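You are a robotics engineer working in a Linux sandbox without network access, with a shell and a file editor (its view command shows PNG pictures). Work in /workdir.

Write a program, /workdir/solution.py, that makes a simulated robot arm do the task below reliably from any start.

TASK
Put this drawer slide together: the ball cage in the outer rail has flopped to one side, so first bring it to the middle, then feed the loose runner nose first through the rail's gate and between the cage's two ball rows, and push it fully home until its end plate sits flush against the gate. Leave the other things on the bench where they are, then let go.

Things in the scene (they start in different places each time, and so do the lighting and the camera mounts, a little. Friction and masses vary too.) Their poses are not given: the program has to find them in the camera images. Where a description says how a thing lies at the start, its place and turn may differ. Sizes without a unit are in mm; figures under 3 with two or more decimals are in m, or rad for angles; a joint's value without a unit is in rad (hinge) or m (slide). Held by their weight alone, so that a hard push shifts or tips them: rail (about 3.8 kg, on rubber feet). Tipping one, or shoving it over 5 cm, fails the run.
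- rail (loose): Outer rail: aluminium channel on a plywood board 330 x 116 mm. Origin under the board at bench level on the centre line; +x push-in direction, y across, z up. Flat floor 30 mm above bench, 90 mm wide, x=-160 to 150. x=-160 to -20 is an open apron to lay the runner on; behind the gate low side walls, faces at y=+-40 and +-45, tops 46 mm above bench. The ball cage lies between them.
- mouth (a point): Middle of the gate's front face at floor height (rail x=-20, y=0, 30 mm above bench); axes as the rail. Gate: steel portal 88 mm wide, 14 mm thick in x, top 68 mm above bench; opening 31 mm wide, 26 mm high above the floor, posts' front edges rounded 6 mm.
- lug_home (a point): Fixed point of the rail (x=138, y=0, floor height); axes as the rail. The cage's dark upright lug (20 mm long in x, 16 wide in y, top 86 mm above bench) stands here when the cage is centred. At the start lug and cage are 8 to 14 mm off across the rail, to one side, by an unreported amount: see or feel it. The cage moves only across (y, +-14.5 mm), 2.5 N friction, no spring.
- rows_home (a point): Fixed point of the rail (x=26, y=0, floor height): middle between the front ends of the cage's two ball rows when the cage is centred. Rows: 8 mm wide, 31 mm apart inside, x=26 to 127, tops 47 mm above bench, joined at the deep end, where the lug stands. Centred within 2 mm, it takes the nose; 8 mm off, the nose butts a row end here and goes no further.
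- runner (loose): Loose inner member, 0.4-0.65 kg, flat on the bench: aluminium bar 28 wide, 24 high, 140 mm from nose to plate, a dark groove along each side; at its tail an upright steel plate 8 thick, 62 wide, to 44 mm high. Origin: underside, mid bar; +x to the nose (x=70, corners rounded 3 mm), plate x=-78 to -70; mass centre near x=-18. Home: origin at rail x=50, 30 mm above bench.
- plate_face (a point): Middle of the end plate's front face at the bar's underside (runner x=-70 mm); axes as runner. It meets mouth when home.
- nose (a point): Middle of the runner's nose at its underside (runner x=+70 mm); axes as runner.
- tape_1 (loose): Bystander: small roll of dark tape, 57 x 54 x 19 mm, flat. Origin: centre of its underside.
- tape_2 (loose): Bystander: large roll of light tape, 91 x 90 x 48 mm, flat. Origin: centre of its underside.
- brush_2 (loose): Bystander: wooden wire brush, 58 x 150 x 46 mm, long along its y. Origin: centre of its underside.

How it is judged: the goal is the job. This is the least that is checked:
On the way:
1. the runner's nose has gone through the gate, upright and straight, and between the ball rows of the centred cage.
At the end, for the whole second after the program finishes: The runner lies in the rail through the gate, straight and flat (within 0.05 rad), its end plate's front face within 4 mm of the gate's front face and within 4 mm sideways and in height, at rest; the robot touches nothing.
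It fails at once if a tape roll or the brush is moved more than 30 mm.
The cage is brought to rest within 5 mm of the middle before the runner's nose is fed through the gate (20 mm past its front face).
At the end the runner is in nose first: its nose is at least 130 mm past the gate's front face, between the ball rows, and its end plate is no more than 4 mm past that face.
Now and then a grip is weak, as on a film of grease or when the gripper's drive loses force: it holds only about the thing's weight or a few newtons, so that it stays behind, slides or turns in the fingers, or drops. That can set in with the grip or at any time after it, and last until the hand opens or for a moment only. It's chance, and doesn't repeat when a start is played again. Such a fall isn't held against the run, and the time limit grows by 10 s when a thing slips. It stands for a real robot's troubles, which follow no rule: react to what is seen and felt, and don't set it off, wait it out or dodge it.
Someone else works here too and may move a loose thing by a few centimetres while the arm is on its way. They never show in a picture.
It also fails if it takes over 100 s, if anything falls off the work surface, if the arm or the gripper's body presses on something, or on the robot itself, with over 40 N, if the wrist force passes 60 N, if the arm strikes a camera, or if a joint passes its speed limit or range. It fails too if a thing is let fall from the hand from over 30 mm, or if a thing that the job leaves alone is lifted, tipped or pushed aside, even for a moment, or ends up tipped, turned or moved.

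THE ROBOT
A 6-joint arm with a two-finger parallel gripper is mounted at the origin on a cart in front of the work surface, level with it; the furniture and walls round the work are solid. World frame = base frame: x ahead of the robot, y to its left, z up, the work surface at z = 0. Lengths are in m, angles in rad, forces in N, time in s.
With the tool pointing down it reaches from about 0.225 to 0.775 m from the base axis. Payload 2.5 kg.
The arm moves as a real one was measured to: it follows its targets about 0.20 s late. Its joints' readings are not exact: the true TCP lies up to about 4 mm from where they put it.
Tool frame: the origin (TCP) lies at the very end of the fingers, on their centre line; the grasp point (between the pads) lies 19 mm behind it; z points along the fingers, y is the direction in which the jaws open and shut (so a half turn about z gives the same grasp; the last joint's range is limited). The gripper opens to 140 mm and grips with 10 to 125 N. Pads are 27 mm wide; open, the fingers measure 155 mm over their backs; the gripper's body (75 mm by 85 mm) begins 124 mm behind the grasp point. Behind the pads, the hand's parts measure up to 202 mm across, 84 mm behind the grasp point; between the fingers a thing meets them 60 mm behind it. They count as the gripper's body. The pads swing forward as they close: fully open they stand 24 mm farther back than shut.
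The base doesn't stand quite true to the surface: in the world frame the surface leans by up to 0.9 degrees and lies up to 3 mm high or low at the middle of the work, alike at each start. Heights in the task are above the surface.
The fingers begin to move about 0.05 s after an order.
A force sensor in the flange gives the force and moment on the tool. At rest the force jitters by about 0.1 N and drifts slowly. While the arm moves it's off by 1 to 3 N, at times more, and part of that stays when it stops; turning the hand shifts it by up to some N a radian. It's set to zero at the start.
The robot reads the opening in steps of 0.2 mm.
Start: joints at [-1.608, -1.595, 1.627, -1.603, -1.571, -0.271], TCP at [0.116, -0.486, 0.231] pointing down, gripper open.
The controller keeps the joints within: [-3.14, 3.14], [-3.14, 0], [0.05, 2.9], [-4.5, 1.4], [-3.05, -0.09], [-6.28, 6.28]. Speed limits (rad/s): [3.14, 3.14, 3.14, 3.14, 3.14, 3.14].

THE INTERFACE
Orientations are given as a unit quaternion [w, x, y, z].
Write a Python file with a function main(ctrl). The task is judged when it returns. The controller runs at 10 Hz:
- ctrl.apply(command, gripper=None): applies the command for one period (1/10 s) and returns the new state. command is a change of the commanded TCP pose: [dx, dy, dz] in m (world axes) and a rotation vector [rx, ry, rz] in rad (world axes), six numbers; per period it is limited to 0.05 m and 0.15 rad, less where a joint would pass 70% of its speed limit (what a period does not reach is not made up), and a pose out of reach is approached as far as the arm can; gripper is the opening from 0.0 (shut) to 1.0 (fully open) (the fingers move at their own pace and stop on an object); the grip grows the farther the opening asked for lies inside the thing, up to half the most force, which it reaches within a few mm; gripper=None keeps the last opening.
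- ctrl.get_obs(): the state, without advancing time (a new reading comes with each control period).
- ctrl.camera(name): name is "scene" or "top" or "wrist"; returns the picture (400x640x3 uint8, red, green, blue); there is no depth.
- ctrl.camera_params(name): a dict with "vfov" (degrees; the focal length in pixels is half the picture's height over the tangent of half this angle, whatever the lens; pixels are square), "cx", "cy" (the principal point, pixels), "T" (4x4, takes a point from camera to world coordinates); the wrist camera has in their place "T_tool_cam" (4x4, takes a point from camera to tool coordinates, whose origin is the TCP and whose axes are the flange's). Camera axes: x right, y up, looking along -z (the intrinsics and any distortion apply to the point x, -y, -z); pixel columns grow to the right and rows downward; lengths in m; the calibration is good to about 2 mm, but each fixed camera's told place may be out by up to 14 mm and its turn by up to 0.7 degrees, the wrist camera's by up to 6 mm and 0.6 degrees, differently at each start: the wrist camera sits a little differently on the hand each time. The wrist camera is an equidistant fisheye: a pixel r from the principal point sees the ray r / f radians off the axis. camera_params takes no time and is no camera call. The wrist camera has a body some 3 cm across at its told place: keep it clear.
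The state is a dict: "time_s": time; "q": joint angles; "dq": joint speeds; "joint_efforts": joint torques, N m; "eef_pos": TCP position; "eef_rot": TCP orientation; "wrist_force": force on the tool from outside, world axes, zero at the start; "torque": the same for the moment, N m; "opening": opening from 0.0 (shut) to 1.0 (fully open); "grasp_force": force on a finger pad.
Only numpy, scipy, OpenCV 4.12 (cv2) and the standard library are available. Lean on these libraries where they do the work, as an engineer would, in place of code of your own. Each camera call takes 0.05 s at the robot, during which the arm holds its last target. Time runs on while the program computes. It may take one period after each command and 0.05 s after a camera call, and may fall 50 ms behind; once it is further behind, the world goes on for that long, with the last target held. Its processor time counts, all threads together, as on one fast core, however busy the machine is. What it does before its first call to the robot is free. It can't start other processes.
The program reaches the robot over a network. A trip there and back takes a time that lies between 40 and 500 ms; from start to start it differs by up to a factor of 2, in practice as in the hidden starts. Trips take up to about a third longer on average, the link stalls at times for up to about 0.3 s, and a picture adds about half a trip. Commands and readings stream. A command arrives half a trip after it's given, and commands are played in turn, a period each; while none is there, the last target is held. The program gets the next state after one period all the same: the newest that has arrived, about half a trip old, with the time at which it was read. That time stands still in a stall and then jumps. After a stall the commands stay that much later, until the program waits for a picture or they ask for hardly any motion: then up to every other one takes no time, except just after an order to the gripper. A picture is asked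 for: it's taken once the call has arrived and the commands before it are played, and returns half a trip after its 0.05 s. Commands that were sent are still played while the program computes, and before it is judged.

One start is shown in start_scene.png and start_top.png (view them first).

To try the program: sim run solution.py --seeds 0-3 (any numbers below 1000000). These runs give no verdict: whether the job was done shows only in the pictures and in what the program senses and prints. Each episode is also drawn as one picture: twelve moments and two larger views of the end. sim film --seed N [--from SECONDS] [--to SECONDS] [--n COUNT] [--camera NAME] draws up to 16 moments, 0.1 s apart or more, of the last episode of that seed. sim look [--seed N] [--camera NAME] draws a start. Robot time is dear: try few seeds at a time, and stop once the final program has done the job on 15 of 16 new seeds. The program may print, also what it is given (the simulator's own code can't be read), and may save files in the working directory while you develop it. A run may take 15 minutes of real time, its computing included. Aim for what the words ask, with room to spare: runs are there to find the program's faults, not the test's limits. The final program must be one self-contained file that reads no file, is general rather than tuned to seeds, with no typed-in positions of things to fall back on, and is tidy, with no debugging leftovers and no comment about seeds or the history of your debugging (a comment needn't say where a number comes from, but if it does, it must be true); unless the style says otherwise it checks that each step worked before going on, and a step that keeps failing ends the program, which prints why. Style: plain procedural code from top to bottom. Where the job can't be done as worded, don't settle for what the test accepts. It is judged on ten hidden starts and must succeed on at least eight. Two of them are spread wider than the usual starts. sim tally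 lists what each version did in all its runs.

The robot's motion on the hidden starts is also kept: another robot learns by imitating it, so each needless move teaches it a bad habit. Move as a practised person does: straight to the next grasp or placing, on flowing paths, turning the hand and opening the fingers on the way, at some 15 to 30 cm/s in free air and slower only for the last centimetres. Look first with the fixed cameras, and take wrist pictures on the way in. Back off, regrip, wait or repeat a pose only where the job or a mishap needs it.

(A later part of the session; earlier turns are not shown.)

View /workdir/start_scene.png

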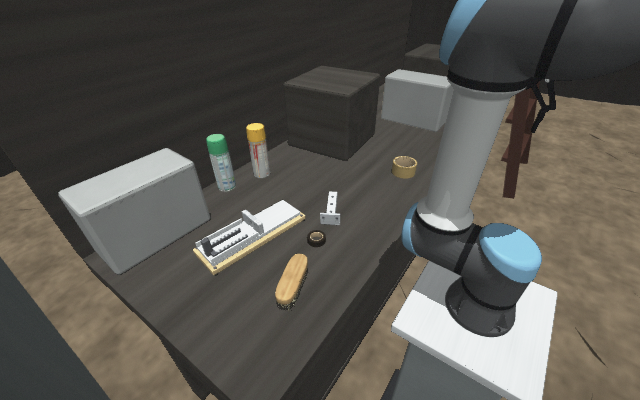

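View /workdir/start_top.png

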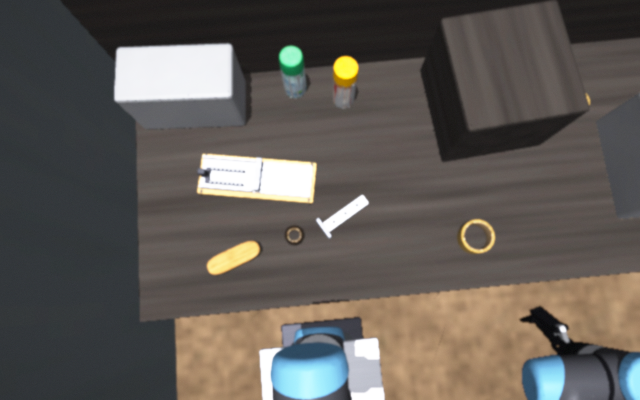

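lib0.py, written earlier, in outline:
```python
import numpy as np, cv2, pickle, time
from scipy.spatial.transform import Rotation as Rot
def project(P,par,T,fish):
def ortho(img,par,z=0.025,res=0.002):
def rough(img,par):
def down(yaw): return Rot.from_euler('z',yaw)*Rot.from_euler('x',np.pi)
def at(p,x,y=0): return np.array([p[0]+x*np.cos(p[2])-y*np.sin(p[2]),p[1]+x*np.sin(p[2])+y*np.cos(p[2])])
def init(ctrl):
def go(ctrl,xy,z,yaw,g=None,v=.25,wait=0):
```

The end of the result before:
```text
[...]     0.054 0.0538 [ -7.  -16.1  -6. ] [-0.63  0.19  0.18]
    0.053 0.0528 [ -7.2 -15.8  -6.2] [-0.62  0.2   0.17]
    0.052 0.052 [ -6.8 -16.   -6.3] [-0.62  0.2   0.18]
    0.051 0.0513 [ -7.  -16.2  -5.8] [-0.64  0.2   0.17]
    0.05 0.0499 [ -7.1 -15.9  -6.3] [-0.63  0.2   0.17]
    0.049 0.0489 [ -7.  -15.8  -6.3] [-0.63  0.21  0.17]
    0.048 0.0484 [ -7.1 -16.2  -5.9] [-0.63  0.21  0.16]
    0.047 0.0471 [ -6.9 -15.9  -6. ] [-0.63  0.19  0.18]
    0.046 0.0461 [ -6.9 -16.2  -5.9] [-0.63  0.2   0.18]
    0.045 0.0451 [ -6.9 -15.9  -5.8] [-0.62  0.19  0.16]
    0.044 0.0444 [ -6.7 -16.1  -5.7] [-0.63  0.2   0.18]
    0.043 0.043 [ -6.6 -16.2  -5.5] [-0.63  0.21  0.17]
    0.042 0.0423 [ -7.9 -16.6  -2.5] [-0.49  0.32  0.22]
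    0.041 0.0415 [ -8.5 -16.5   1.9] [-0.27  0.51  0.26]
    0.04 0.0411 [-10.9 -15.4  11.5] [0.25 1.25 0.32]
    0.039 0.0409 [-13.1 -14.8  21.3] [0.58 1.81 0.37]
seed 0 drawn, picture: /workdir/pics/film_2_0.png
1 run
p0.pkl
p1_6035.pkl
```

```bash
cd /workdir; cat > show.py <<'E'
import pickle,sys,cv2,numpy as np
S=pickle.load(open(sys.argv[1],'rb')); tags=sys.argv[2].split(',') if len(sys.argv)>2 and sys.argv[2]!='all' else None
sc=float(sys.argv[3]) if len(sys.argv)>3 else 1
I=[]
for t,n,im,o,p in S['pics']:
    if (tags is None and n=='wrist') or (tags and t in tags):
        im=cv2.resize(im[...,::-1],None,fx=sc,fy=sc,interpolation=cv2.INTER_CUBIC); cv2.putText(im,t,(5,20),0,.6,(0,255,0),1); I.append(im)
c=3 if sc==1 else 1
while len(I)%c: I.append(0*I[0])
cv2.imwrite('m.png',np.vstack([np.hstack(I[i:i+c]) for i in range(0,len(I),c)]))
E
python3 show.py d/p1_6035.pkl
```

View /workdir/m.png

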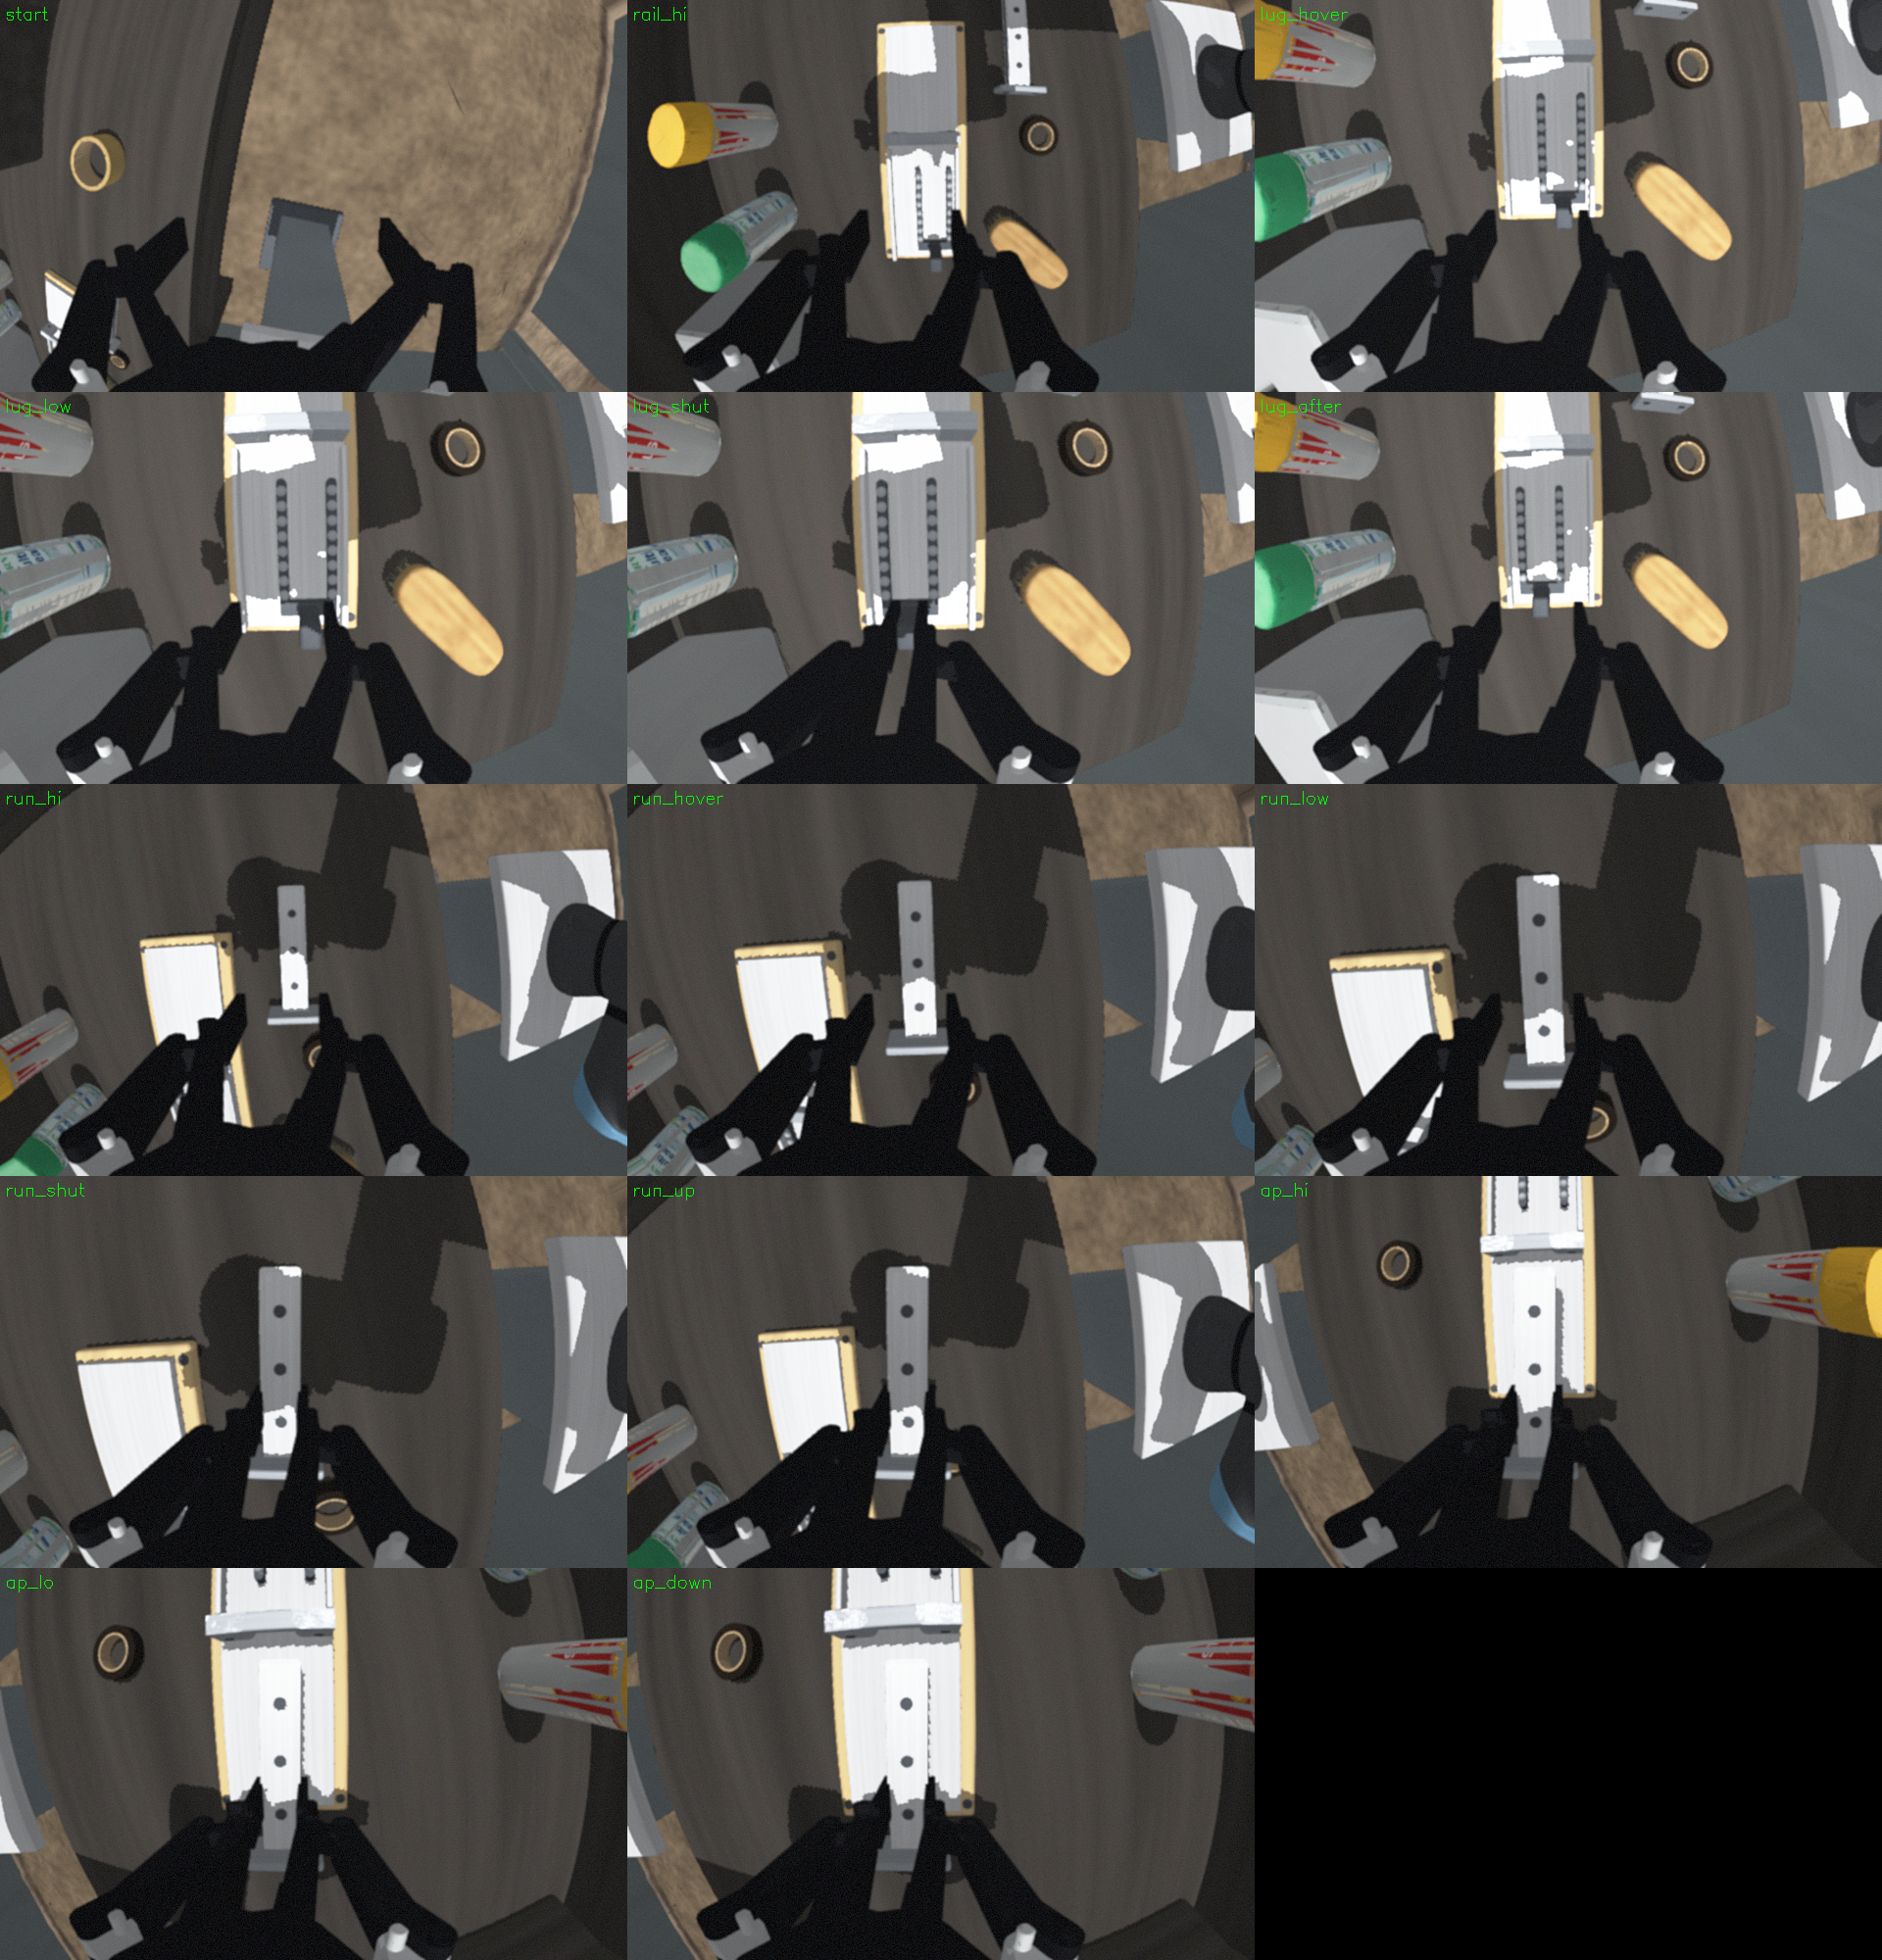

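```bash
cd /workdir; python3 -c "
import pickle,cv2,numpy as np
S=pickle.load(open('d/p1_6035.pkl','rb'));P={p[0]:p[2][...,::-1] for p in S['pics']}
f=lambda t:cv2.resize(P[t][0:330,190:400],None,fx=3,fy=3,interpolation=cv2.INTER_CUBIC)
cv2.imwrite('m.png',np.vstack([np.hstack([f(t) for t in r]) for r in (('rail_hi','lug_hover','lug_shut'),('run_low','ap_hi','ap_down'))]))
cv2.imwrite('m2.png',cv2.resize(P['scene'][150:300,170:380],None,fx=6,fy=6,interpolation=cv2.INTER_CUBIC))"
```

View /workdir/m.png

View /workdir/pics/film_2_0.png

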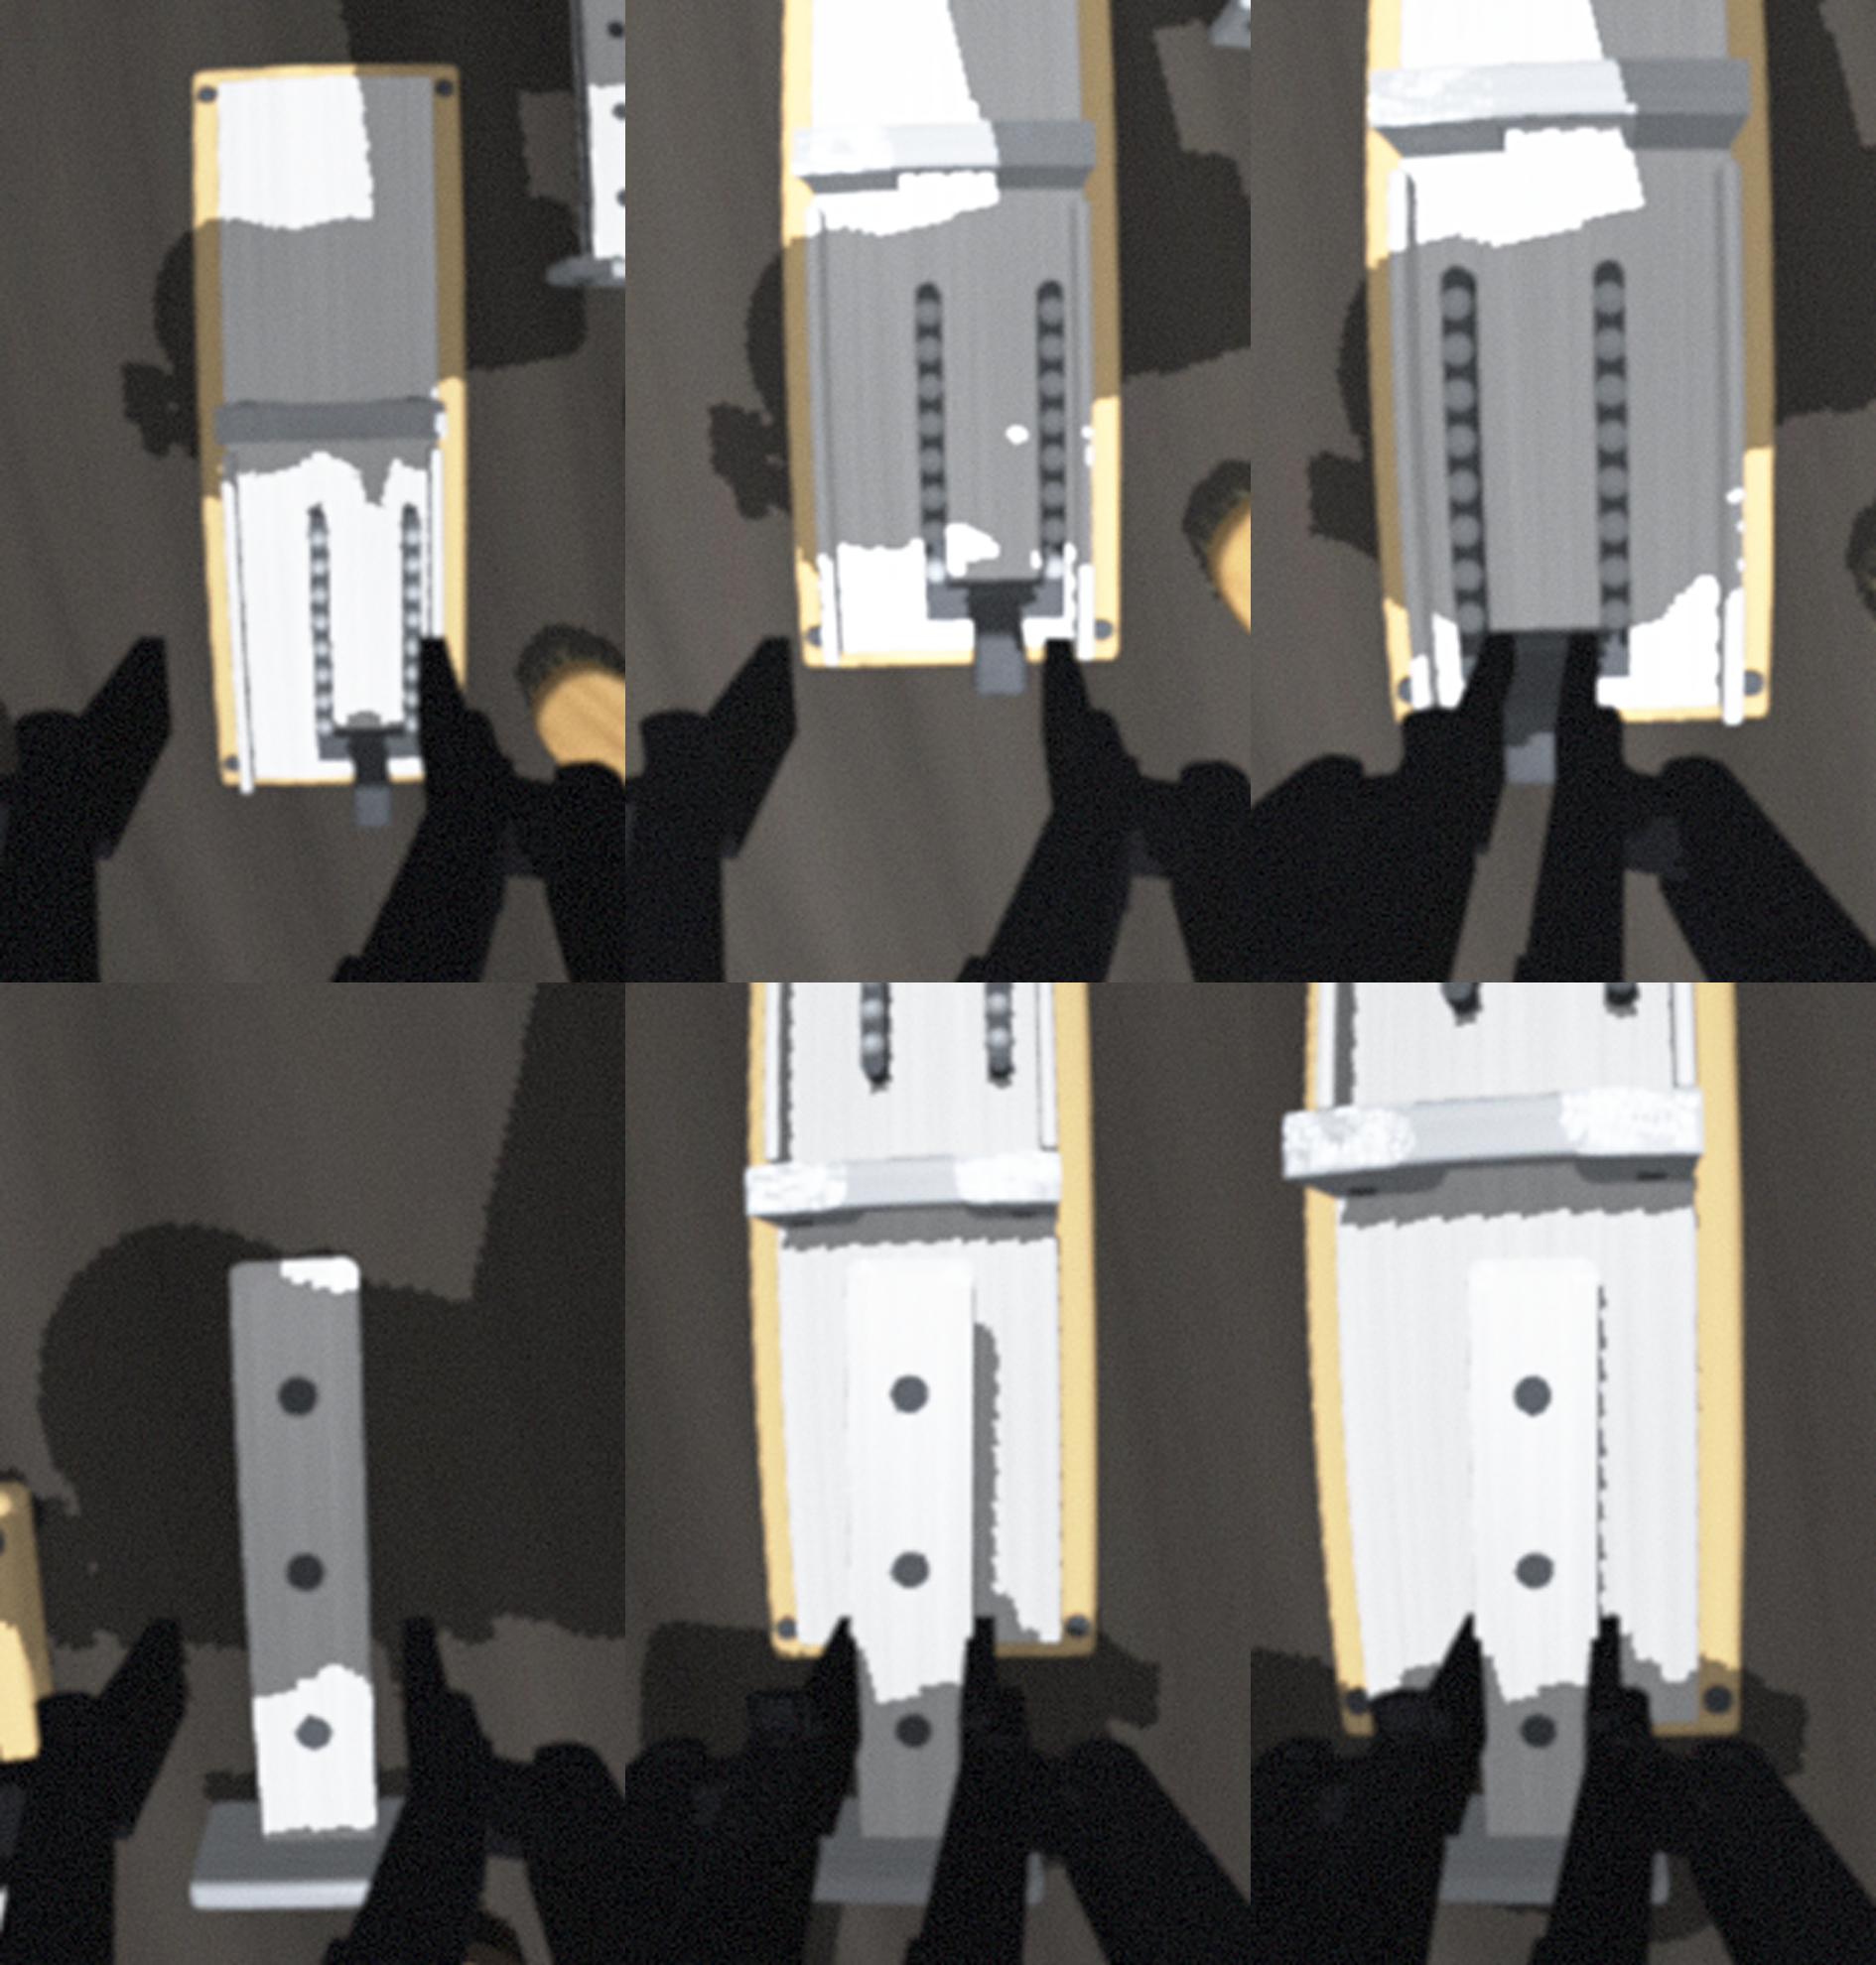

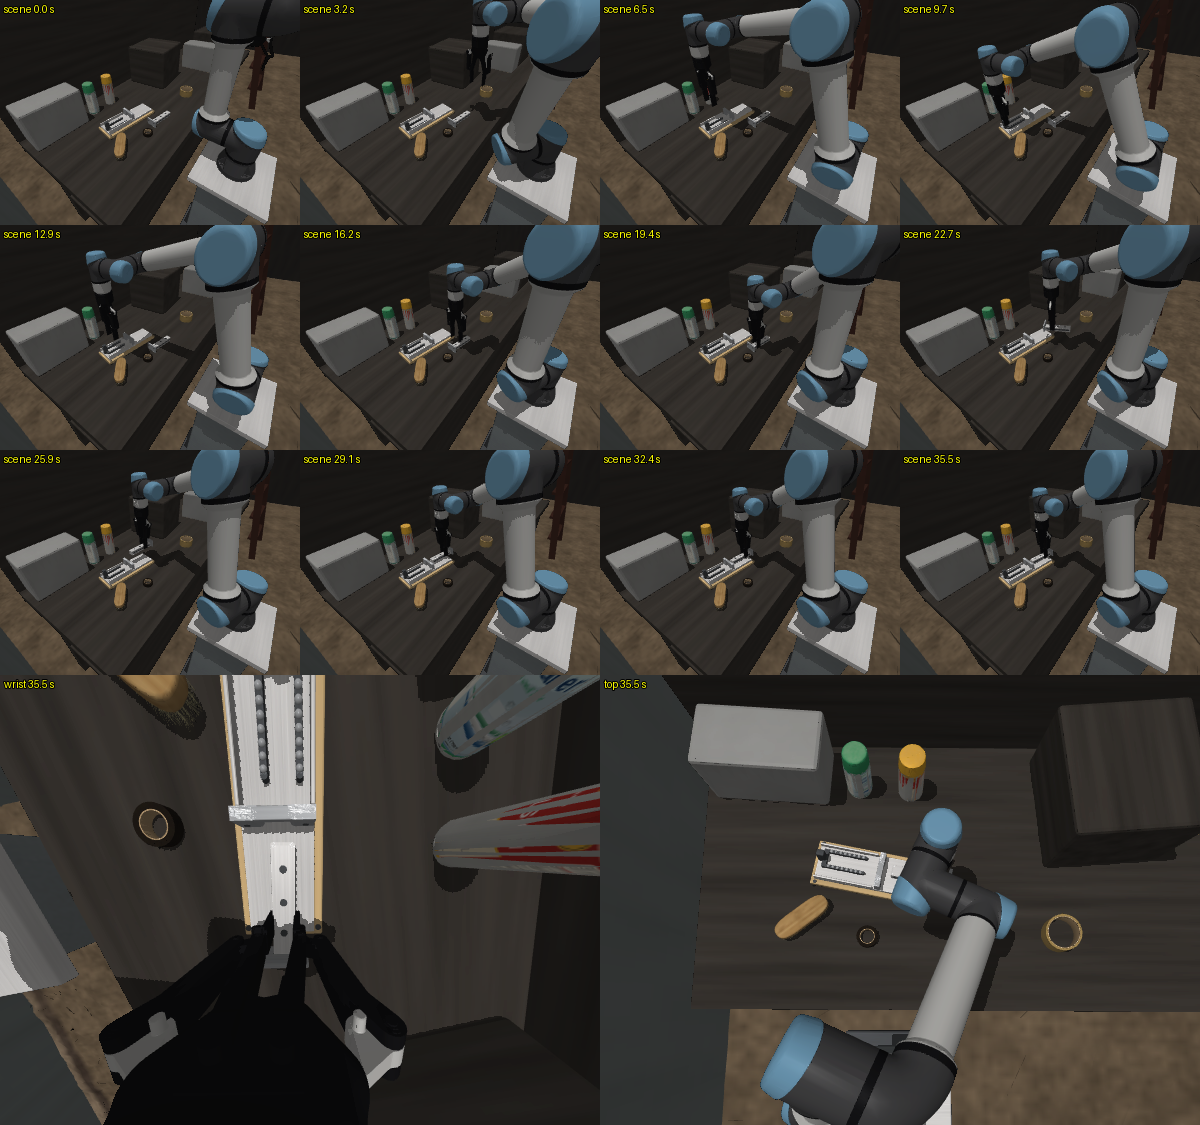

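```bash
cd /workdir; cat > fit0.py <<'E'
from lib0 import *
import sys
from scipy.optimize import least_squares
from scipy.ndimage import map_coordinates, gaussian_filter1d
np.set_printoptions(precision=3,suppress=True,linewidth=150)
def H(t,r):
    T=np.eye(4);T[:3,:3]=Rot.from_rotvec(r).as_matrix();T[:3,3]=t;return T
def toolT(o):
    T=np.eye(4);T[:3,:3]=Rot.from_quat(o['eef_rot'],scalar_first=True).as_matrix();T[:3,3]=o['eef_pos'];return T
def tf(T,P): return P@T[:3,:3].T+T[:3,3]
def orth(img,par,Tc,Tobj,z,xr,yr,res=.0005):
    X,Y=np.meshgrid(np.arange(*xr,res),np.arange(*yr,res))
    uv=project(tf(Tobj,np.stack([X,Y,0*X+z],-1)),par,Tc,True).astype(np.float32)
    return cv2.remap(img,uv[...,0],uv[...,1],cv2.INTER_CUBIC)
def railmodel(zb,xa=-.165,xb=.165,w=.058):
    E=[];
    def seg(a,b,n,inw,k):
        for s in (np.arange(n)+.5)/n: E.append((*(np.array(a)*(1-s)+np.array(b)*s),*inw,k))
    for s in (1,-1):
        seg((-.145,s*w,zb),(-.035,s*w,zb),14,(0,-s,0),0); seg((.01,s*w,zb),(.145,s*w,zb),16,(0,-s,0),0)
        seg((-.145,s*.045,.03),(-.035,s*.045,.03),14,(0,s,0),1); seg((.01,s*.045,.046),(.135,s*.045,.046),16,(0,s,0),2)
    seg((xa,-.055,zb),(xa,.055,zb),14,(1,0,0),3); seg((xb,-.055,zb),(xb,.055,zb),14,(-1,0,0),4)
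    return np.array(E)
def measure(Y,gray,uv,n,rng,thr=6):
    s=np.arange(-rng,rng+.01,.25); t=np.c_[-n[:,1],n[:,0]]
    pr=0
    for k in (-1,0,1):
        p=uv[:,None]+s[None,:,None]*n[:,None]+k*t[:,None]
        pr=pr+map_coordinates(Y,[p[...,1],p[...,0]],order=1,cval=np.nan)/3
    g=gaussian_filter1d(pr,3,order=1,axis=1,mode='nearest')*4
    ok=np.isfinite(g).all(1); g=np.nan_to_num(g); i=g[:,1:-1].argmax(1)+1; r=np.arange(len(i))
    a,b,c=g[r,i-1],g[r,i],g[r,i+1]; d=s[i]+.25*.5*(a-c)/np.minimum(a-2*b+c,-1e-9)
    ok&=(b>thr)&(b>=a)&(b>=c)
    q=uv+d[:,None]*n
    for k in (-3,3):
        p=q+k*n; ok&=map_coordinates(gray,[p[:,1],p[:,0]],order=1)>28
    return q,ok
if __name__=='__main__':
    S=pickle.load(open(sys.argv[1],'rb')); P={p[0]:p for p in S['pics']}
    rail,run=rough(P['top'][2],P['top'][4]); par=P['start'][4]
    tags=['rail_hi','lug_hover','lug_low','lug_after','ap_hi','ap_lo']
    for zb in (.018,.021,.024,.027):
      print('zb',zb)
      for t in tags:
        im=P[t][2].astype(np.float32); Y=im[...,0]-im[...,2]; gray=cv2.blur(im.max(2),(3,3))
        Tc=toolT(P[t][3])@par['T_tool_cam']; x=np.array([rail[0]-.005,rail[1],0,0,0,rail[2]]); M=railmodel(zb)
        pose=lambda x:H(x[:3],[x[3],x[4],0])@H([0,0,0],[0,0,x[5]])
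        for rng in (9,6,3,3):
            pj=lambda x,Q:project(tf(pose(x),Q),par,Tc,True)
            uv=pj(x,M[:,:3]); tg=pj(x,M[:,:3]+.001*np.cross(M[:,3:6],[0,0,1]))-uv; n=np.c_[-tg[:,1],tg[:,0]]; n/=np.linalg.norm(n,axis=1)[:,None]
            n*=np.sign(((pj(x,M[:,:3]+.001*M[:,3:6])-uv)*n).sum(1))[:,None]
            q,ok=measure(Y,gray,uv,n,rng)
            f=lambda x:np.r_[((pj(x,M[ok,:3])-q[ok])*n[ok]).sum(1),x[3:5]*(10 if rng<4 else 1000)]
            r=least_squares(f,x,loss='cauchy',f_scale=rng/8,x_scale=.001); x=r.x
        e=r.fun[:-2]; k=M[ok,6]
        print(t.ljust(10),x[:3]*1e3,np.degrees(x[3:]),ok.sum(),np.median(abs(e)).round(2),np.array([np.median(e[k==i]) if (k==i).any() else np.nan for i in range(5)]))
        if zb==.024 and t in('rail_hi','lug_hover'):
            cv2.imwrite(f'o_{t}.png',np.vstack([orth(P[t][2][...,::-1],par,Tc,pose(x),z,(-.2,.2),(-.07,.07),.00025) for z in (zb,.045)]))
    t='run_low'; cv2.imwrite('o_run.png',orth(P[t][2][...,::-1],par,toolT(P[t][3])@par['T_tool_cam'],H([*run[:2],0],[0,0,run[2]]),.024,(-.1,.1),(-.05,.05),.0002))
E
python3 fit0.py d/p1_6035.pkl
```

```text
zb 0.018
rail_hi    [600.502  29.612   7.778] [ 0.067 -1.386 79.311] 135 0.09 [ 0.004 -0.065 -0.141 -0.075 -0.111]
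lug_hover  [600.106  29.225   6.872] [ 0.159 -1.347 79.422] 94 0.1 [ 0.029 -0.099  0.081    nan  0.03 ]
lug_low    [599.503  28.881   5.997] [ 0.162 -1.321 79.379] 79 0.13 [-0.049 -0.156 -0.053    nan -0.003]
lug_after  [600.101  29.007   7.327] [ 0.259 -1.554 79.438] 95 0.14 [-0.005 -0.167  0.037    nan  0.002]
ap_hi      [598.37   21.047   7.109] [-0.302 -0.974 79.301] 90 0.12 [-0.119 -0.166 -0.033  0.033    nan]
ap_lo      [598.395  20.793   6.173] [-0.382 -0.948 79.353] 75 0.2 [-0.208 -0.201 -0.159  0.029    nan]
zb 0.021
rail_hi    [600.494  29.963   5.245] [-0.209 -0.749 79.252] 135 0.17 [-0.05  -0.22  -0.323 -0.124 -0.166]
lug_hover  [599.986  29.013   4.773] [ 0.254 -0.873 79.379] 93 0.2 [-0.113 -0.436 -0.115    nan  0.047]
lug_low    [599.448  28.585   3.483] [ 0.585 -0.608 79.432] 79 0.2 [-0.143 -0.626 -0.206    nan  0.075]
lug_after  [600.012  28.71    5.452] [ 0.227 -1.385 79.397] 95 0.2 [-0.172 -0.421 -0.206    nan  0.005]
ap_hi      [598.467  21.065   4.605] [-0.109 -1.047 79.314] 90 0.24 [-0.172 -0.556 -0.579  0.036    nan]
ap_lo      [598.143  20.102   2.486] [-0.12  -0.141 79.391] 77 0.17 [-0.127 -0.999 -0.905  0.003    nan]
zb 0.024
rail_hi    [600.321  30.192   2.615] [-0.267  0.148 79.192] 135 0.23 [-0.048 -0.454 -0.347 -0.126 -0.203]
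lug_hover  [599.833  28.941   1.984] [ 0.724 -0.012 79.426] 93 0.24 [-0.15  -0.951 -0.241    nan  0.022]
lug_low    [599.153  28.864   0.731] [ 0.95   1.139 79.442] 79 0.2 [-0.099 -1.157 -1.602    nan -0.018]
lug_after  [599.848  28.716   2.551] [ 0.49  -0.394 79.401] 95 0.28 [-0.163 -0.825 -0.525    nan -0.033]
ap_hi      [598.291  20.83    0.831] [-0.05  -0.374 79.33 ] 90 0.23 [-0.116 -1.004 -1.773  0.006    nan]
ap_lo      [597.915  19.758  -0.857] [-0.043  0.559 79.424] 78 0.21 [-0.088 -1.353 -2.461 -0.025    nan]
zb 0.027
rail_hi    [599.967  30.121  -0.076] [ 0.116  1.129 79.201] 135 0.24 [-0.037 -0.753 -0.34  -0.156 -0.206]
lug_hover  [600.343  28.233   2.1  ] [-0.531 -0.432 79.597] 93 0.33 [-0.276 -0.479 -0.518    nan  0.039]
lug_low    [600.818  25.208   4.893] [-0.27  -4.354 79.187] 67 0.28 [-0.334 -0.51  -0.04     nan  0.014]
lug_after  [599.367  28.718  -0.252] [ 0.905  1.322 79.426] 96 0.25 [-0.109 -1.324 -0.888    nan -0.049]
ap_hi      [598.11   20.636  -2.487] [ 0.022  0.148 79.342] 91 0.24 [-0.126 -1.315 -1.221  0.019    nan]
ap_lo      [596.72   22.942   5.22 ] [ 0.884  2.129 79.494] 57 0.21 [-0.193 -0.508 -0.016 -0.043    nan]
```

```bash
cd /workdir; sed -i 's/for zb in (.018,.021,.024,.027)/for zb in (.015,.016,.017,.018)/; s/zb==.024/zb==.017/' fit0.py; python3 fit0.py d/p1_6035.pkl; cat > fing.py <<'E'
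from fit0 import *
S=pickle.load(open(sys.argv[1],'rb')); P={p[0]:p for p in S['pics']}; par=P['start'][4]; print(par)
rows=[]
for t in ('start','lug_after','run_hover'):
    w=P[t][3]['opening']*.14; dz=-.1*(.9988-np.sqrt(1-(-.049+w/.2)**2)); r=[]
    for s in (-1,1):
        Q=np.array([[x,s*(w/2+y),dz+z] for z in(0,-.03) for x,y in((.0135,0),(.0135,.0075),(-.0135,.0075),(-.0135,0))])
        uv=project(Q,par,par['T_tool_cam'],True); c=uv[:2].mean(0).astype(int)-[35,15]
        im=cv2.resize(cv2.convertScaleAbs(P[t][2][c[1]:c[1]+70,c[0]:c[0]+70,::-1],alpha=2.5),None,fx=8,fy=8,interpolation=cv2.INTER_CUBIC)
        u=((uv-c+.5)*8-.5).astype(int); cv2.polylines(im,[u[:4],u[4:]],True,(0,255,0)); r.append(im)
        for i in range(4): cv2.line(im,u[i],u[i+4],(0,255,0))
    rows.append(np.vstack(r))
cv2.imwrite('m.png',np.hstack(rows))
a=cv2.imread('o_lug_hover.png');b=cv2.imread('o_rail_hi.png');c=cv2.imread('o_run.png');c=np.pad(c,((0,0),(0,a.shape[1]-c.shape[1]),(0,0)))
cv2.imwrite('m2.png',np.vstack([b[:len(b)//2],a[len(a)//2:],c]))
E
python3 fing.py d/p1_6035.pkl
```

View /workdir/m.png

View /workdir/m2.png

```text
zb 0.015
rail_hi    [600.412  29.368  10.163] [ 0.293 -1.565 79.337] 135 0.11 [0.071 0.118 0.146 0.021 0.054]
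lug_hover  [600.184  29.564   8.613] [ 0.187 -1.544 79.459] 94 0.23 [0.208 0.112 0.334   nan 0.025]
lug_low    [623.769 152.015  17.158] [ 0.196 -1.613 79.389] 47 0.15 [-0.078 -1.01   0.151    nan    nan]
lug_after  [600.129  29.447   9.141] [ 0.17  -1.541 79.446] 96 0.21 [0.224 0.126 0.309   nan 0.021]
ap_hi      [598.073  20.44    8.451] [-0.166 -0.489 79.325] 90 0.13 [ 0.107  0.055  0.272 -0.009    nan]
ap_lo      [597.998  19.725   7.767] [ 0.034 -0.251 79.346] 77 0.13 [ 0.116  0.124  0.281 -0.003    nan]
zb 0.016
rail_hi    [600.444  29.448   9.361] [ 0.223 -1.514 79.33 ] 135 0.09 [ 0.053  0.06   0.053 -0.009 -0.   ]
lug_hover  [600.165  29.488   8.01 ] [ 0.145 -1.447 79.447] 94 0.17 [0.144 0.03  0.248   nan 0.016]
lug_low    [599.213  24.558  13.396] [-0.739 -0.868 79.598] 57 0.13 [-0.015 -0.159  0.072    nan    nan]
lug_after  [600.137  29.286   8.488] [ 0.23 -1.58 79.45] 95 0.15 [0.148 0.026 0.209   nan 0.012]
ap_hi      [598.174  20.665   7.999] [-0.234 -0.657 79.317] 90 0.11 [ 0.042 -0.016  0.163  0.009    nan]
ap_lo      [598.128  20.11    7.166] [-0.162 -0.526 79.359] 76 0.1 [-0.008  0.005  0.158  0.015    nan]
zb 0.017
rail_hi    [600.475  29.526   8.571] [ 0.148 -1.46  79.322] 135 0.08 [ 0.025  0.005 -0.038 -0.043 -0.058]
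lug_hover  [600.139  29.361   7.442] [ 0.143 -1.397 79.436] 94 0.12 [ 0.087 -0.037  0.163    nan  0.023]
lug_low    [623.911 159.122   7.61 ] [-0.217 -2.196 79.433] 47 0.19 [-0.021 -2.018  0.114    nan    nan]
lug_after  [600.122  29.143   7.909] [ 0.245 -1.576 79.445] 95 0.12 [ 0.068 -0.071  0.12     nan  0.006]
ap_hi      [598.275  20.866   7.573] [-0.271 -0.818 79.307] 90 0.08 [-0.028 -0.087  0.065  0.023    nan]
ap_lo      [598.25   20.46    6.649] [-0.292 -0.724 79.361] 75 0.09 [-0.098 -0.1   -0.007  0.028    nan]
zb 0.018
rail_hi    [600.502  29.612   7.778] [ 0.067 -1.386 79.311] 135 0.09 [ 0.004 -0.065 -0.141 -0.075 -0.111]
lug_hover  [600.106  29.225   6.872] [ 0.159 -1.347 79.422] 94 0.1 [ 0.029 -0.099  0.081    nan  0.03 ]
lug_low    [599.503  28.881   5.997] [ 0.162 -1.321 79.379] 79 0.13 [-0.049 -0.156 -0.053    nan -0.003]
lug_after  [600.101  29.007   7.327] [ 0.259 -1.554 79.438] 95 0.14 [-0.005 -0.167  0.037    nan  0.002]
ap_hi      [598.37   21.047   7.109] [-0.302 -0.974 79.301] 90 0.12 [-0.119 -0.166 -0.033  0.033    nan]
ap_lo      [598.395  20.793   6.173] [-0.382 -0.948 79.353] 75 0.2 [-0.208 -0.201 -0.159  0.029    nan]
{'vfov': 65.70646984690485, 'cx': 314.1904164482545, 'cy': 192.3072511191929, 'T_tool_cam': array([[ 0.001,  0.972,  0.235,  0.078],
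       [ 1.   , -0.   , -0.001,  0.021],
       [-0.001,  0.235, -0.972, -0.224],
       [ 0.   ,  0.   ,  0.   ,  1.   ]])}
```

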